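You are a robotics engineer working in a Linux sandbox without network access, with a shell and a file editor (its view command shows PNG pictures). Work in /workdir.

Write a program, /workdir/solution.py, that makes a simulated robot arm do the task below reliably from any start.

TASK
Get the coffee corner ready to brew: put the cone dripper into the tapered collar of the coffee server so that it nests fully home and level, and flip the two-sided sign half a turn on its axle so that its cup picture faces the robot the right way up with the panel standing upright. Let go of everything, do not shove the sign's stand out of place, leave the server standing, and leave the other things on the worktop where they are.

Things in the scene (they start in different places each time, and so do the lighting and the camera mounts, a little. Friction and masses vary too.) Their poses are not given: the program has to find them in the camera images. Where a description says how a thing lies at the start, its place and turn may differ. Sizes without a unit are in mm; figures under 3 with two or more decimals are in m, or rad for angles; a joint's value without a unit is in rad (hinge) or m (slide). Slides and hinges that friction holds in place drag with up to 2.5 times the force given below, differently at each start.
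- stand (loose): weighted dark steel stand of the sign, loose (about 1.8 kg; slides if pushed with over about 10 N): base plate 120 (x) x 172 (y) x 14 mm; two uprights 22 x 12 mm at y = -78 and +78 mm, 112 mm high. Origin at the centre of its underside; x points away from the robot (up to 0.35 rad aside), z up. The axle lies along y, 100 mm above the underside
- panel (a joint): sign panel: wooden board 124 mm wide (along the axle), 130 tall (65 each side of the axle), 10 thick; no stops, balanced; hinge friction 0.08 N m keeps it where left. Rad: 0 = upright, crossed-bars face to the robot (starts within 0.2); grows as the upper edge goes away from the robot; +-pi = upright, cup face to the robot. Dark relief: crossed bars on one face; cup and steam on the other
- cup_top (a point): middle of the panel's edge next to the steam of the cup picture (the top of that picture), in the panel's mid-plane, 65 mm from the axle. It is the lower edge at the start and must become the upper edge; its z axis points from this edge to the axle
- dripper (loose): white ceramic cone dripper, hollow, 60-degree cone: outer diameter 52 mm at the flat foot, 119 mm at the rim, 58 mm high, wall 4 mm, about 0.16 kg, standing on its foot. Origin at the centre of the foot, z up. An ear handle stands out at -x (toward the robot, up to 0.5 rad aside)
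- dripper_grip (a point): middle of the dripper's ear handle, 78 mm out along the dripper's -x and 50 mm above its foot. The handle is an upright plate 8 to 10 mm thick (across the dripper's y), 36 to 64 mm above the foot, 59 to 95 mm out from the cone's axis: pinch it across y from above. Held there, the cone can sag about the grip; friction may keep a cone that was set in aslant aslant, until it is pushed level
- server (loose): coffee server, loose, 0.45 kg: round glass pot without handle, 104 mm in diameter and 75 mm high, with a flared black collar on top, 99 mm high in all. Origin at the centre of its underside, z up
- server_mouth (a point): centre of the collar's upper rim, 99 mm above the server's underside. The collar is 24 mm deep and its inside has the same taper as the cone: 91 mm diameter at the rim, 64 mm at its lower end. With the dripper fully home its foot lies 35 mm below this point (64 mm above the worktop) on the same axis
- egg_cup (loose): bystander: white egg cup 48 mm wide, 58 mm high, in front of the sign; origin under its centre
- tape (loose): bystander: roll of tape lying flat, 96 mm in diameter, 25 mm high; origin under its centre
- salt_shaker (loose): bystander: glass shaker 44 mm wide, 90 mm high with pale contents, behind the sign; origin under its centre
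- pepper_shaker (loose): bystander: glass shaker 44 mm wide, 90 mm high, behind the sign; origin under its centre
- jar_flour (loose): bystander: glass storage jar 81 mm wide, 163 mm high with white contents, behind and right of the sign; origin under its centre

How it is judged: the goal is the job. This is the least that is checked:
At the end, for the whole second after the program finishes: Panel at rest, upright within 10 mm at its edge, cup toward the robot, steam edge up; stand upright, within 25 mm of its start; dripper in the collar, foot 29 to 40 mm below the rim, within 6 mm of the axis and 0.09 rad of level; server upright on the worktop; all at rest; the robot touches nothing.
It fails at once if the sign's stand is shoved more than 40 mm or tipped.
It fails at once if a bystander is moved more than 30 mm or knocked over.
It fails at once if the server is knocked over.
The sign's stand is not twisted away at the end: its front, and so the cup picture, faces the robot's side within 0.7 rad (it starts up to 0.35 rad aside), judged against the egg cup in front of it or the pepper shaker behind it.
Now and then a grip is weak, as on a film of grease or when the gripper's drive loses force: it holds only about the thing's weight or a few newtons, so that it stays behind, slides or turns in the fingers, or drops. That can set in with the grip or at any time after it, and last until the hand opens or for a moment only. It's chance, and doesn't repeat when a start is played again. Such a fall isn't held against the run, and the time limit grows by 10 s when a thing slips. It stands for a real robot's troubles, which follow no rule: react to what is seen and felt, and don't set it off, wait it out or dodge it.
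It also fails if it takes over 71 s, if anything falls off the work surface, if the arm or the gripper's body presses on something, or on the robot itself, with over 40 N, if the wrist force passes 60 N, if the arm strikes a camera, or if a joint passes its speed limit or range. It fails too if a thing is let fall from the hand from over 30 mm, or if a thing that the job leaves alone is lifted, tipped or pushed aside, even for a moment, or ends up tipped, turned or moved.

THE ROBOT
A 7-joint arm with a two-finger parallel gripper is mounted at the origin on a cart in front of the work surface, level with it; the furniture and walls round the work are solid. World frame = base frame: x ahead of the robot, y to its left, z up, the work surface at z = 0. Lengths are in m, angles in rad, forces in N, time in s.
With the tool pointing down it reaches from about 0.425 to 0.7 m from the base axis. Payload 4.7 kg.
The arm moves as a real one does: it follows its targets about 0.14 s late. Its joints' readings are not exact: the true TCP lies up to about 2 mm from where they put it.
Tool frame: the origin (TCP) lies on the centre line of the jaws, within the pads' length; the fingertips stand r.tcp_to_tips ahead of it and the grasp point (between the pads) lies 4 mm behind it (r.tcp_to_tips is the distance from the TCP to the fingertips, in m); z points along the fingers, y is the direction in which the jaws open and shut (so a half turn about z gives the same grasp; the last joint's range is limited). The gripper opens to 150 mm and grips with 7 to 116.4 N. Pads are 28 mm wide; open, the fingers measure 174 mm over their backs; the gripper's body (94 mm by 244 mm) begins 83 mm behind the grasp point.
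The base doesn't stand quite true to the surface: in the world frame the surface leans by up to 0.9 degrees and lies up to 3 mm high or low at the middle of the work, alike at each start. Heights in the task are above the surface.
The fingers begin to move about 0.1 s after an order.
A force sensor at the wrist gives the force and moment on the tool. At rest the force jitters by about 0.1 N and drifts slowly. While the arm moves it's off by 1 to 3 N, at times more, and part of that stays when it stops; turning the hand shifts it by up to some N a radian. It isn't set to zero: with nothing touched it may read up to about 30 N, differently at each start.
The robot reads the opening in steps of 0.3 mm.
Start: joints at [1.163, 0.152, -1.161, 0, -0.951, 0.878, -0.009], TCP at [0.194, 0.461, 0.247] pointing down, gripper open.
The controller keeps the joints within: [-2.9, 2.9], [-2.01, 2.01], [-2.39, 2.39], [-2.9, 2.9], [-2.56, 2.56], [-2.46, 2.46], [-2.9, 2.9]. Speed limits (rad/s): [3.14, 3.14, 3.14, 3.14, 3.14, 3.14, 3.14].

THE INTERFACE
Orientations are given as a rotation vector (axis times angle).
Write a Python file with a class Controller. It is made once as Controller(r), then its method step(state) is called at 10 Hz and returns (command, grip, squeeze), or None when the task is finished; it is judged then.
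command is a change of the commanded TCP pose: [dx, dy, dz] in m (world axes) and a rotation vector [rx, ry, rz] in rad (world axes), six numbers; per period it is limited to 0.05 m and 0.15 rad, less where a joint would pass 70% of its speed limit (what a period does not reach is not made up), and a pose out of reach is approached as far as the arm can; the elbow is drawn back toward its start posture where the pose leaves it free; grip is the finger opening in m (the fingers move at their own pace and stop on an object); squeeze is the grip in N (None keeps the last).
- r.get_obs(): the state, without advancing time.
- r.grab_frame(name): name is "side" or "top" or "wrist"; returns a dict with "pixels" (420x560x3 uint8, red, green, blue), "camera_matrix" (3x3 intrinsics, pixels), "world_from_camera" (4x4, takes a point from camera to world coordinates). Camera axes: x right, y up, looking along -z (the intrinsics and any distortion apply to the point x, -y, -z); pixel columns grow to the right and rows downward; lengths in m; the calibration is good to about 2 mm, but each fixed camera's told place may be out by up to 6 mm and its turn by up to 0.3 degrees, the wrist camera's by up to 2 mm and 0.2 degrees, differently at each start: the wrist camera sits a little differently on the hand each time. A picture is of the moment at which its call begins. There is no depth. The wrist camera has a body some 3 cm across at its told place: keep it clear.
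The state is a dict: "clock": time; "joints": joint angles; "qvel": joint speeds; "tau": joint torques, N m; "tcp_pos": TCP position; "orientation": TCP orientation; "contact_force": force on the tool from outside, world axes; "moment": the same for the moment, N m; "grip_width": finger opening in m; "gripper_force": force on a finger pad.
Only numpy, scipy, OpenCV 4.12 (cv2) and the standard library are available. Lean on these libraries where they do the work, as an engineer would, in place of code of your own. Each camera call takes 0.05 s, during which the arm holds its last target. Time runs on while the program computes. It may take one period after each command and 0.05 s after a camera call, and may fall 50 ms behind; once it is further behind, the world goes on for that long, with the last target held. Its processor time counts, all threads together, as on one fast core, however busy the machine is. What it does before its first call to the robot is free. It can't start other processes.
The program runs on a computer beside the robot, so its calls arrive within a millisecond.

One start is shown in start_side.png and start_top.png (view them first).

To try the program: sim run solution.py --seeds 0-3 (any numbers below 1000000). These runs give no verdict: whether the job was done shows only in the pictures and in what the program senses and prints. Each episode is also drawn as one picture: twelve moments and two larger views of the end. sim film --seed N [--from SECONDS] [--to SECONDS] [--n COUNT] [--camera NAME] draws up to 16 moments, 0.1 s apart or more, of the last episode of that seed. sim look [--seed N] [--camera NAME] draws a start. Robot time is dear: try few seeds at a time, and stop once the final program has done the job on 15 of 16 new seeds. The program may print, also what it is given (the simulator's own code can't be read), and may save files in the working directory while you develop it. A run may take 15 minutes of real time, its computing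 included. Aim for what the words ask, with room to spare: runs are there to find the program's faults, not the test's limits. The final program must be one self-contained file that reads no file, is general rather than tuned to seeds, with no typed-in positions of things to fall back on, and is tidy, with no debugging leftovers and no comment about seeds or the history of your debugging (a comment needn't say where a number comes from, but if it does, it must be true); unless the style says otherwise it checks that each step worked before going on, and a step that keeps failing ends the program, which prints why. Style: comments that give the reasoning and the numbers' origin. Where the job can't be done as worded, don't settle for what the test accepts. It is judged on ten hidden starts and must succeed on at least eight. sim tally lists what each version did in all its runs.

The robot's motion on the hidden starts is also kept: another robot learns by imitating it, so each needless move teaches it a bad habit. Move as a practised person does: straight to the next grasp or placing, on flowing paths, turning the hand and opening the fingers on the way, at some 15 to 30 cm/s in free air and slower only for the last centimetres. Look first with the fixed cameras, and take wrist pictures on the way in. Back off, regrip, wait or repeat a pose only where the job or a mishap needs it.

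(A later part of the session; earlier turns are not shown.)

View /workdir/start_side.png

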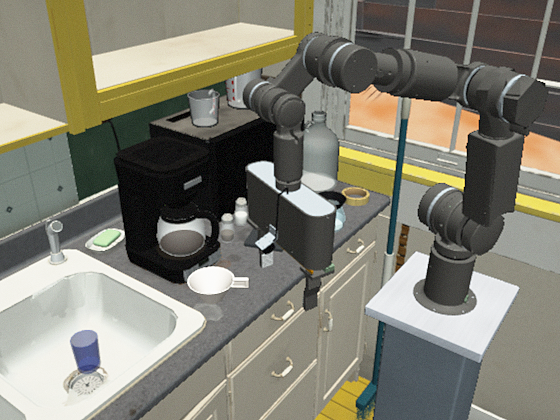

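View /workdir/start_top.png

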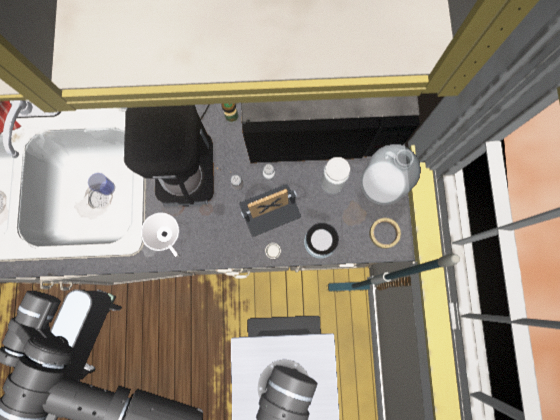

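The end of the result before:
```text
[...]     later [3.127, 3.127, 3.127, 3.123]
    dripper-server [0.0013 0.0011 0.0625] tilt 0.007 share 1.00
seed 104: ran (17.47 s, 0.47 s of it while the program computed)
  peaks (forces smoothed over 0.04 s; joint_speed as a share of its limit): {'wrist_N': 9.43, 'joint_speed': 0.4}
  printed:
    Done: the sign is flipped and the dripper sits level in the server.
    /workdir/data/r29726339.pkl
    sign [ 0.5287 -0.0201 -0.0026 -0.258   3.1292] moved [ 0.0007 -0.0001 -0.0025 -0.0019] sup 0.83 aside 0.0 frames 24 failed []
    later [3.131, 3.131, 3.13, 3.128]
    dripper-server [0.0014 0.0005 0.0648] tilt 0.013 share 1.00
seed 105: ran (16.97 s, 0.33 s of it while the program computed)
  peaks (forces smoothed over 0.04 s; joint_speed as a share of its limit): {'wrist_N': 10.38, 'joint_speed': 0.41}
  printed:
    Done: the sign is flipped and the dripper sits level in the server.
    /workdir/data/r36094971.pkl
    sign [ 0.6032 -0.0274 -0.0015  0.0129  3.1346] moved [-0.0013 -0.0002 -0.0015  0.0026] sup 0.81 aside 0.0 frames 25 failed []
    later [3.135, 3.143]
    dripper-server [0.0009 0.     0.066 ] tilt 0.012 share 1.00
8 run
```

```bash
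cd /workdir; echo 103; python3 dev/show.py data/r39690160.pkl fl 9.5 14.5; echo 102; python3 dev/show.py data/r19070954.pkl f | grep -E "Server|Sign"; python3 dev/show.py data/r19070954.pkl fl 14.3 20; echo 101; python3 dev/show.py data/r76435747.pkl f | grep -E "Server|Sign";python3 dev/show.py data/r76435747.pkl fl 14.3 20; echo 49;  python3 dev/show.py data/r76097380.pkl fi 0 7
```

View /workdir/m.png

```text
103
9.66 Dripper True 1.00 68 [ 0.5093 -0.1976  0.0002  0.1623  0.0009 -0.0006]
10.61 Dripper True 1.00 65 [ 0.5097 -0.1993  0.      0.1623  0.0013 -0.0009]
11.86 Dripper True 1.00 74 [ 0.5097 -0.1989  0.0004  0.1623  0.0006 -0.0001]
11.91 Dripper True 1.00 74 [ 0.5097 -0.1989  0.0005  0.1623 -0.0006 -0.0003]
13.06 Dripper True 1.00 65 [ 0.5099 -0.1992  0.0001  0.1623 -0.0009  0.0003]
13.31 Dripper True 1.00 65 [ 0.5098 -0.1992  0.      0.165  -0.0024  0.0001]
13.56 Dripper True 1.00 66 [ 0.4987 -0.1971  0.0153  0.158   0.0732  0.01  ]
13.91 Dripper True 1.00 66 [ 0.5057 -0.1994  0.0996  0.1513  0.0419 -0.0055]
14.26 Dripper True 1.00 66 [ 0.504  -0.1531  0.1491  0.1253  0.0217 -0.004 ]
9.56 [ 0.421 -0.211  0.091  0.162  0.   ] [ 0.4146 -0.2048  0.1266] [ 0.1 -2.8  0.1] 0.0451 0  st_dripper/grasp/move/
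9.66 [ 0.426 -0.211  0.066  0.162  0.   ] [ 0.416  -0.2089  0.115 ] [-1.5 -0.3 -1.7] 0.0451 0  st_dripper/grasp/move/
9.81 [ 0.428 -0.211  0.056  0.162  0.   ] [ 0.4261 -0.2155  0.0955] [-0.8 -1.4  1.9] 0.0451 0  st_dripper/grasp/move/
9.91 [ 0.43  -0.211  0.049  0.162  0.   ] [ 0.427  -0.2136  0.0759] [ 1.3 -0.5 -1.9] 0.0451 0  st_dripper/grasp/move/
10.01 [ 0.43  -0.211  0.046  0.162  0.   ] [ 0.4273 -0.2114  0.0617] [ 0.8 -0.8 -1. ] 0.0451 0  st_dripper/grasp/move/
10.11 [ 0.43  -0.211  0.046  0.162 -0.   ] [ 0.429  -0.2111  0.0528] [ 0.7 -0.6 -1. ] 0.0451 0  st_dripper/grasp/move/
10.21 [ 0.43  -0.211  0.046  0.162 -0.   ] [ 0.4301 -0.2109  0.0482] [-0.1 -1.  -0.8] 0.0451 0  nest_dripper/grasp/
10.31 [ 0.43  -0.211  0.046  0.162 -0.   ] [ 0.4306 -0.2109  0.0467] [ 0.2 -1.2 -0.4] 0.0451 0  nest_dripper/grasp/
10.41 [ 0.43  -0.211  0.046  0.162 -0.   ] [ 0.4309 -0.2109  0.0463] [ 0.2 -1.2 -0.4] 0.0315 0  nest_dripper/grasp/
10.51 [ 0.43  -0.211  0.046  0.162 -0.   ] [ 0.431  -0.211   0.0462] [ 0.2 -0.6  0. ] 0.0105 0  nest_dripper/grasp/
10.61 [ 0.43  -0.211  0.049  0.162 -0.   ] [ 0.431  -0.211   0.0461] [-0.3 -1.2  0.7] 0.0095 90 [79.5, -0.4, -46.2, 0.002] st_dripper/carry/move/
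10.76 [ 0.43  -0.211  0.047  0.162 -0.   ] [ 0.431  -0.211   0.0461] [-0.3 -1.3  0.5] 0.0098 16 [79.5, -0.4, -46.2, 0.002] st_dripper/carry/move/
10.86 [ 0.43  -0.211  0.046  0.162 -0.   ] [ 0.431  -0.211   0.0461] [-0.1 -1.7  0.3] 0.0098 7 [79.5, -0.4, -46.2, 0.002] st_dripper/carry/move/
10.96 [ 0.43  -0.211  0.046  0.162 -0.   ] [ 0.431  -0.2111  0.046 ] [-0.2 -1.8  0.8] 0.0098 7  nest_dripper/let_go/
11.06 [ 0.43  -0.211  0.046  0.162 -0.   ] [ 0.431  -0.2111  0.046 ] [-0.1 -1.9  1. ] 0.0098 7  nest_dripper/let_go/
11.16 [ 0.43  -0.211  0.049  0.162 -0.   ] [ 0.4304 -0.2107  0.0458] [-0.2 -1.3 -0.3] 0.0234 0  t_dripper/let_go/move/
11.26 [ 0.43  -0.211  0.057  0.162 -0.   ] [ 0.4305 -0.2108  0.0458] [ 0.2 -1.7 -0.3] 0.0410 0  t_dripper/let_go/move/
11.36 [ 0.43  -0.211  0.071  0.162 -0.   ] [ 0.4294 -0.2102  0.0456] [ 0.3 -0.9 -0.4] 0.0444 0  t_dripper/let_go/move/
11.46 [ 0.43  -0.211  0.085  0.162 -0.   ] [ 0.4267 -0.2089  0.049 ] [-0.3 -1.3 -2.8] 0.0451 0  t_dripper/let_go/move/
11.56 [ 0.43  -0.211  0.093  0.162 -0.   ] [ 0.4268 -0.2089  0.0623] [-0.7 -0.4 -0.4] 0.0451 0  t_dripper/let_go/move/
11.66 [ 0.43  -0.211  0.096  0.162 -0.   ] [ 0.4294 -0.2102  0.0774] [ 0.  -0.9 -0.3] 0.0451 0  t_dripper/let_go/move/
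11.76 [ 0.43  -0.211  0.096  0.162 -0.   ] [ 0.4306 -0.2108  0.0883] [-0.  -1.2  1.3] 0.0451 0  t_dripper/let_go/move/
11.86 [ 0.43  -0.211  0.093  0.162 -0.   ] [ 0.4305 -0.2108  0.0934] [ 0.1 -1.5 -0. ] 0.0451 0  st_dripper/grasp/move/
12.06 [ 0.43  -0.211  0.085  0.162 -0.   ] [ 0.4301 -0.2106  0.095 ] [ 0.3 -1.6 -0.6] 0.0451 0  st_dripper/grasp/move/
12.16 [ 0.431 -0.211  0.072  0.162 -0.   ] [ 0.4302 -0.2106  0.095 ] [-0.  -1.2 -0.3] 0.0451 0  st_dripper/grasp/move/
12.26 [ 0.431 -0.211  0.06   0.162 -0.   ] [ 0.4333 -0.2122  0.093 ] [ 0.7 -1.5  3.1] 0.0451 0  st_dripper/grasp/move/
12.36 [ 0.431 -0.212  0.052  0.162 -0.   ] [ 0.4353 -0.2131  0.0809] [ 0.8 -1.3  0.1] 0.0451 0  st_dripper/grasp/move/
12.46 [ 0.431 -0.212  0.047  0.162 -0.   ] [ 0.4336 -0.2123  0.0673] [ 1.4 -0.1 -0.5] 0.0451 0  st_dripper/grasp/move/
12.56 [ 0.431 -0.212  0.046  0.162 -0.   ] [ 0.432  -0.2115  0.0566] [ 0.1 -1.1 -1.1] 0.0451 0  st_dripper/grasp/move/
12.66 [ 0.431 -0.212  0.046  0.162 -0.   ] [ 0.4317 -0.2114  0.0501] [ 0.6 -1.3 -0.6] 0.0451 0  nest_dripper/grasp/
12.76 [ 0.431 -0.212  0.046  0.162 -0.   ] [ 0.4316 -0.2113  0.0474] [ 0.4 -1.3 -1. ] 0.0451 0  nest_dripper/grasp/
12.86 [ 0.431 -0.212  0.046  0.162 -0.   ] [ 0.4317 -0.2114  0.0466] [ 0.4 -1.  -0.4] 0.0315 0  nest_dripper/grasp/
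12.96 [ 0.431 -0.212  0.046  0.162 -0.   ] [ 0.4314 -0.2117  0.0463] [ 0.3 -1.2 -0.3] 0.0105 1  nest_dripper/grasp/
13.06 [ 0.431 -0.212  0.049  0.162 -0.   ] [ 0.4314 -0.2119  0.0463] [ 0.5 -1.   0.2] 0.0095 90 [79.5, -0.5, -46.3, -0.0] st_dripper/carry/move/
13.21 [ 0.431 -0.212  0.057  0.162 -0.   ] [ 0.4313 -0.2121  0.0463] [ 0.4 -0.7  0.5] 0.0098 53 [79.5, -0.5, -46.3, -0.0] st_dripper/carry/move/
13.31 [ 0.431 -0.212  0.08   0.162 -0.001] [ 0.4313 -0.2122  0.0463] [ 0.5 -0.8  0.5] 0.0098 49 [79.5, -0.4, -46.3, -0.002] st_dripper/carry/move/
13.46 [ 0.431 -0.212  0.102  0.162 -0.001] [ 0.4269 -0.2101  0.0507] [-0.5 -0.8 -4.8] 0.0098 49 [79.5, -0.4, -46.3, -0.002] st_dripper/carry/move/
13.56 [ 0.431 -0.211  0.141  0.162  0.024] [ 0.425  -0.2092  0.0687] [-4.1 -1.1 -1.3] 0.0095 90 [75.5, -0.5, -52.3, 0.058] st_dripper/carry/move/
13.71 [ 0.431 -0.207  0.16   0.16   0.034] [ 0.4319 -0.2127  0.0989] [ 2.9 -2.9 -5.1] 0.0095 90 [75.5, -0.5, -52.3, 0.058] st_dripper/carry/move/
13.81 [ 0.431 -0.199  0.174  0.157  0.041] [ 0.429  -0.2116  0.1261] [ 0.1 -2.1 -1.9] 0.0095 90 [75.5, -0.5, -52.3, 0.058] st_dripper/carry/move/
13.91 [ 0.43  -0.175  0.192  0.148  0.052] [ 0.4299 -0.2105  0.1503] [ 0.  -3.6 -1.7] 0.0095 90 [75.3, -0.6, -52.6, 0.067] st_dripper/carry/move/
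14.06 [ 0.428 -0.151  0.203  0.139  0.056] [ 0.4295 -0.2013  0.171 ] [-0.  -3.  -3.4] 0.0095 90 [75.3, -0.6, -52.6, 0.067] st_dripper/carry/move/
14.16 [ 0.427 -0.126  0.213  0.129  0.059] [ 0.4279 -0.1868  0.1845] [ 0.6 -4.4 -2.1] 0.0095 90 [75.3, -0.6, -52.6, 0.067] st_dripper/carry/move/
14.26 [ 0.425 -0.087  0.223  0.114  0.064] [ 0.4269 -0.1625  0.198 ] [-1.1 -1.8 -2.3] 0.0095 90 [75.2, -0.6, -52.7, 0.07] st_dripper/carry/move/
14.41 [ 0.424 -0.061  0.228  0.104  0.066] [ 0.4303 -0.1241  0.2135] [ 2.6  1.  -3.4] 0.0095 90 [75.2, -0.6, -52.7, 0.07] st_dripper/carry/move/
102
0.05 Sign True 0.99 142 [ 0.4553  0.1257  0.     -0.1384 -0.0902]
0.05 Server True 0.93 108 [ 0.4605  0.3127 -0.    ]
0.94 Server True 0.98 55 [ 0.4522  0.3111 -0.0001]
1.09 Server True 1.00 88 [ 0.452   0.3109 -0.0001]
1.24 Server True 1.00 108 [ 0.4521  0.3105 -0.0002]
1.59 Sign True 0.93 68 [ 0.4481  0.1238 -0.     -0.1377 -0.0809]
1.84 Sign True 0.89 102 [ 0.4476  0.1241 -0.0001 -0.1348 -0.0699]
2.09 Sign True 0.90 125 [ 0.4477  0.1238 -0.0001 -0.1328 -0.0707]
5.14 Sign True 0.84 86 [ 0.4486  0.1218 -0.0029 -0.1332  2.1128]
6.09 Sign True 0.84 94 [ 0.4489  0.1219 -0.0041 -0.135   3.05  ]
6.94 Sign True 0.84 97 [ 0.4489  0.1218 -0.0043 -0.1351  3.1038]
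13.29 Server True 0.97 77 [ 0.4532  0.3077 -0.0003]
13.44 Server True 0.96 98 [ 0.4532  0.3076 -0.0004]
14.49 Dripper True 1.00 69 [ 0.443   0.3125  0.1403 -0.0529 -0.0126 -0.0107]
16.64 Dripper True 1.00 74 [ 0.4535  0.3145  0.062  -0.1036 -0.0168 -0.0099]
14.39 [ 0.375  0.314  0.157 -0.101  0.013] [0.3654 0.3048 0.1965] [ 0.9 -0.5 -5.8] 0.0095 90 [73.7, 0.3, -47.2, 0.013] st_dripper/carry/move/
14.49 [ 0.377  0.315  0.134 -0.103  0.012] [0.3685 0.3196 0.1856] [ 1.6 -0.2  0.1] 0.0095 90 [73.7, 0.3, -47.1, 0.012] st_dripper/carry/move/
14.64 [ 0.378  0.315  0.126 -0.103  0.012] [0.3724 0.3274 0.1621] [ 0.9 -0.2 -1.6] 0.0095 90 [73.7, 0.3, -47.1, 0.012] st_dripper/carry/move/
14.74 [ 0.378  0.315  0.121 -0.104  0.012] [0.3725 0.326  0.1433] [ 0.4 -0.8 -4.3] 0.0095 90 [73.7, 0.3, -47.1, 0.012] st_dripper/carry/move/
14.84 [ 0.379  0.315  0.117 -0.104  0.012] [0.373  0.3248 0.1294] [ 0.7 -1.5 -3.5] 0.0095 90 [73.7, 0.3, -47.1, 0.012] st_dripper/carry/move/
14.94 [ 0.379  0.315  0.113 -0.104  0.012] [0.3757 0.3253 0.1227] [ 1.2 -1.8 -3.3] 0.0095 90 [73.7, 0.3, -47.1, 0.012] st_dripper/carry/move/
15.04 [ 0.379  0.315  0.112 -0.104  0.012] [0.3774 0.3246 0.118 ] [ 2.2 -2.  -1.9] 0.0095 90 [73.7, 0.3, -47.1, 0.012] st_dripper/carry/move/
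15.14 [ 0.379  0.315  0.111 -0.104  0.012] [0.3795 0.3227 0.114 ] [ 0.9 -0.7 -3. ] 0.0095 90 [73.7, 0.3, -47.1, 0.012] nest_dripper/seat/
15.24 [ 0.379  0.315  0.11  -0.104  0.012] [0.3812 0.3206 0.1113] [ 2.8 -3.6 -2.8] 0.0095 90 [73.7, 0.3, -47.1, 0.012] nest_dripper/seat/
15.34 [ 0.379  0.315  0.109 -0.104  0.012] [0.3805 0.3219 0.1102] [ 0.8 -1.9 -1.8] 0.0095 90 [73.7, 0.3, -47.1, 0.012] nest_dripper/seat/
15.44 [ 0.379  0.315  0.109 -0.104  0.012] [0.3807 0.3216 0.1092] [ 1.8 -3.  -1.6] 0.0095 90 [73.7, 0.3, -47.1, 0.012] nest_dripper/seat/
15.54 [ 0.379  0.315  0.108 -0.104  0.012] [0.38   0.3228 0.1083] [ 1.2 -1.9 -1.7] 0.0095 90 [73.7, 0.3, -47.1, 0.012] nest_dripper/seat/
15.64 [ 0.379  0.315  0.107 -0.104  0.012] [0.3795 0.3236 0.1075] [ 1.7 -1.9 -1.3] 0.0095 90 [73.7, 0.3, -47.1, 0.012] nest_dripper/seat/
15.74 [ 0.379  0.315  0.107 -0.104  0.012] [0.3792 0.3243 0.1071] [ 1.5 -2.5  1. ] 0.0095 90  nest_dripper/let_go/
15.84 [ 0.379  0.315  0.107 -0.104  0.012] [0.3792 0.3247 0.1067] [ 1.4 -3.   3. ] 0.0095 90  nest_dripper/let_go/
15.94 [ 0.379  0.315  0.11  -0.104  0.012] [0.3786 0.3249 0.1057] [ 0.7 -1.4 -0.7] 0.0231 0  t_dripper/let_go/move/
16.04 [ 0.379  0.315  0.118 -0.104  0.012] [0.3785 0.325  0.1056] [ 1.1 -1.2 -0.5] 0.0407 0  t_dripper/let_go/move/
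16.14 [ 0.379  0.315  0.132 -0.104  0.012] [0.3784 0.3249 0.1056] [ 1.3 -1.2 -0.9] 0.0444 0  t_dripper/let_go/move/
16.24 [ 0.379  0.315  0.146 -0.104  0.012] [0.3763 0.323  0.1081] [ 0.2 -1.6 -3. ] 0.0451 0  t_dripper/let_go/move/
16.34 [ 0.379  0.315  0.154 -0.104  0.012] [0.3766 0.3232 0.1206] [ 0.9 -0.7 -0.8] 0.0451 0  t_dripper/let_go/move/
16.44 [ 0.379  0.315  0.157 -0.104  0.012] [0.3783 0.3247 0.1363] [ 1.4 -1.   0.1] 0.0451 0  t_dripper/let_go/move/
16.54 [ 0.379  0.315  0.157 -0.104  0.012] [0.3787 0.325  0.1475] [ 0.6 -0.8  1. ] 0.0451 0  t_dripper/let_go/move/
16.64 [ 0.379  0.315  0.157 -0.104  0.012] [0.3786 0.3249 0.1529] [ 1.  -1.   0.2] 0.0451 0  
101
0.05 Sign True 0.91 142 [0.4941 0.072  0.     0.0729 0.1391]
0.05 Server True 1.00 108 [ 0.4659  0.3355 -0.    ]
1.01 Server True 1.00 62 [ 0.4641  0.3371 -0.    ]
1.16 Server True 1.00 93 [ 0.4638  0.337  -0.0001]
1.81 Sign True 0.67 70 [0.4877 0.0725 0.     0.0632 0.0956]
2.06 Sign True 0.79 97 [0.4882 0.0729 0.     0.0663 0.0773]
2.31 Sign True 0.89 120 [0.488  0.0728 0.     0.0696 0.0722]
5.26 Sign True 0.85 87 [ 0.4882  0.073  -0.0017  0.0725  2.3368]
6.11 Sign True 0.81 93 [ 0.4883  0.073  -0.003   0.0713  2.973 ]
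7.06 Sign True 0.87 86 [ 0.4882  0.073  -0.0028  0.0699  3.1974]
15.81 Dripper True 1.00 57 [ 0.4673  0.338   0.0655  0.1272 -0.0443  0.0023]
14.31 [ 0.382  0.326  0.113  0.127 -0.496] [0.3836 0.3232 0.1223] [ 2.6 -3.  -3. ] 0.0095 90 [94.3, 0.3, -1.6, -0.496] st_dripper/carry/move/
14.41 [ 0.382  0.326  0.112  0.127 -0.496] [0.3834 0.3242 0.118 ] [ 2.1 -1.3 -2.6] 0.0095 90 [94.3, 0.3, -1.6, -0.496] st_dripper/carry/move/
14.51 [ 0.382  0.326  0.111  0.127 -0.496] [0.3835 0.3248 0.1145] [ 2.  -0.9 -3. ] 0.0095 90 [94.3, 0.3, -1.6, -0.496] nest_dripper/seat/
14.61 [ 0.382  0.326  0.111  0.127 -0.496] [0.3835 0.3256 0.1127] [ 2.1 -0.9 -1.3] 0.0095 90 [94.3, 0.3, -1.6, -0.496] nest_dripper/seat/
14.71 [ 0.382  0.326  0.11   0.127 -0.496] [0.384  0.3264 0.1115] [ 2.1 -1.4 -1.3] 0.0095 90 [94.3, 0.3, -1.6, -0.496] nest_dripper/seat/
14.81 [ 0.382  0.326  0.109  0.127 -0.496] [0.3844 0.3267 0.1105] [ 2.6 -1.3  0.1] 0.0095 90 [94.3, 0.3, -1.6, -0.496] nest_dripper/seat/
14.91 [ 0.382  0.326  0.109  0.127 -0.496] [0.3843 0.3269 0.1101] [ 3.2 -1.6  2.9] 0.0095 90  nest_dripper/let_go/
15.01 [ 0.382  0.326  0.109  0.127 -0.496] [0.3844 0.3269 0.1098] [ 3.3 -2.   4.7] 0.0095 90  nest_dripper/let_go/
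15.11 [ 0.382  0.326  0.112  0.127 -0.496] [0.3828 0.3263 0.1086] [ 2.2 -1.2 -1.5] 0.0231 0  t_dripper/let_go/move/
15.21 [ 0.382  0.326  0.12   0.127 -0.496] [0.3824 0.3261 0.1086] [ 2.3 -1.1 -1.3] 0.0410 0  t_dripper/let_go/move/
15.31 [ 0.382  0.326  0.134  0.127 -0.496] [0.3816 0.3256 0.1087] [ 1.5 -1.2 -1.2] 0.0444 0  t_dripper/let_go/move/
15.41 [ 0.382  0.326  0.148  0.127 -0.496] [0.3799 0.3242 0.112 ] [ 1.1 -1.4 -3.1] 0.0451 0  t_dripper/let_go/move/
15.51 [ 0.382  0.326  0.156  0.127 -0.496] [0.3808 0.3238 0.1233] [ 2.2 -1.5 -2.1] 0.0451 0  t_dripper/let_go/move/
15.61 [ 0.382  0.326  0.159  0.127 -0.496] [0.3819 0.3252 0.1386] [ 1.9 -0.9 -0.1] 0.0451 0  t_dripper/let_go/move/
15.71 [ 0.382  0.326  0.159  0.127 -0.496] [0.3822 0.3261 0.1501] [ 2.1 -1.7 -0.1] 0.0451 0  t_dripper/let_go/move/
15.81 [ 0.382  0.326  0.159  0.127 -0.496] [0.382  0.3265 0.1556] [ 1.3 -1.1 -0.5] 0.0451 0  
49
0.05 Sign True 0.98 142 [ 0.456  -0.0422  0.      0.0755 -0.082 ]
0.05 Dripper True 0.96 129 [0.4819 0.2798 0.     0.0943 0.     0.0002]
0.05 Server True 1.00 108 [ 0.4804 -0.2114 -0.    ]
0.47 Dripper True 0.71 67 [ 0.477   0.2798 -0.      0.0941 -0.001  -0.0065]
1.02 Dripper True 0.71 91 [ 0.4772  0.278  -0.      0.0938 -0.0013 -0.012 ]
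1.38 Dripper True 0.82 115 [ 0.4776  0.277   0.      0.1004 -0.0017 -0.0184]
2.42 Sign True 0.79 67 [ 0.4543 -0.0452 -0.      0.0865 -0.0683]
3.38 Server True 1.00 46 [ 0.4796 -0.2142 -0.    ]
5.62 Sign True 0.83 83 [ 0.4494 -0.0445 -0.0015  0.0883  2.2099]
6.17 Sign True 0.84 92 [ 0.4491 -0.0447 -0.002   0.0899  3.0576]
```

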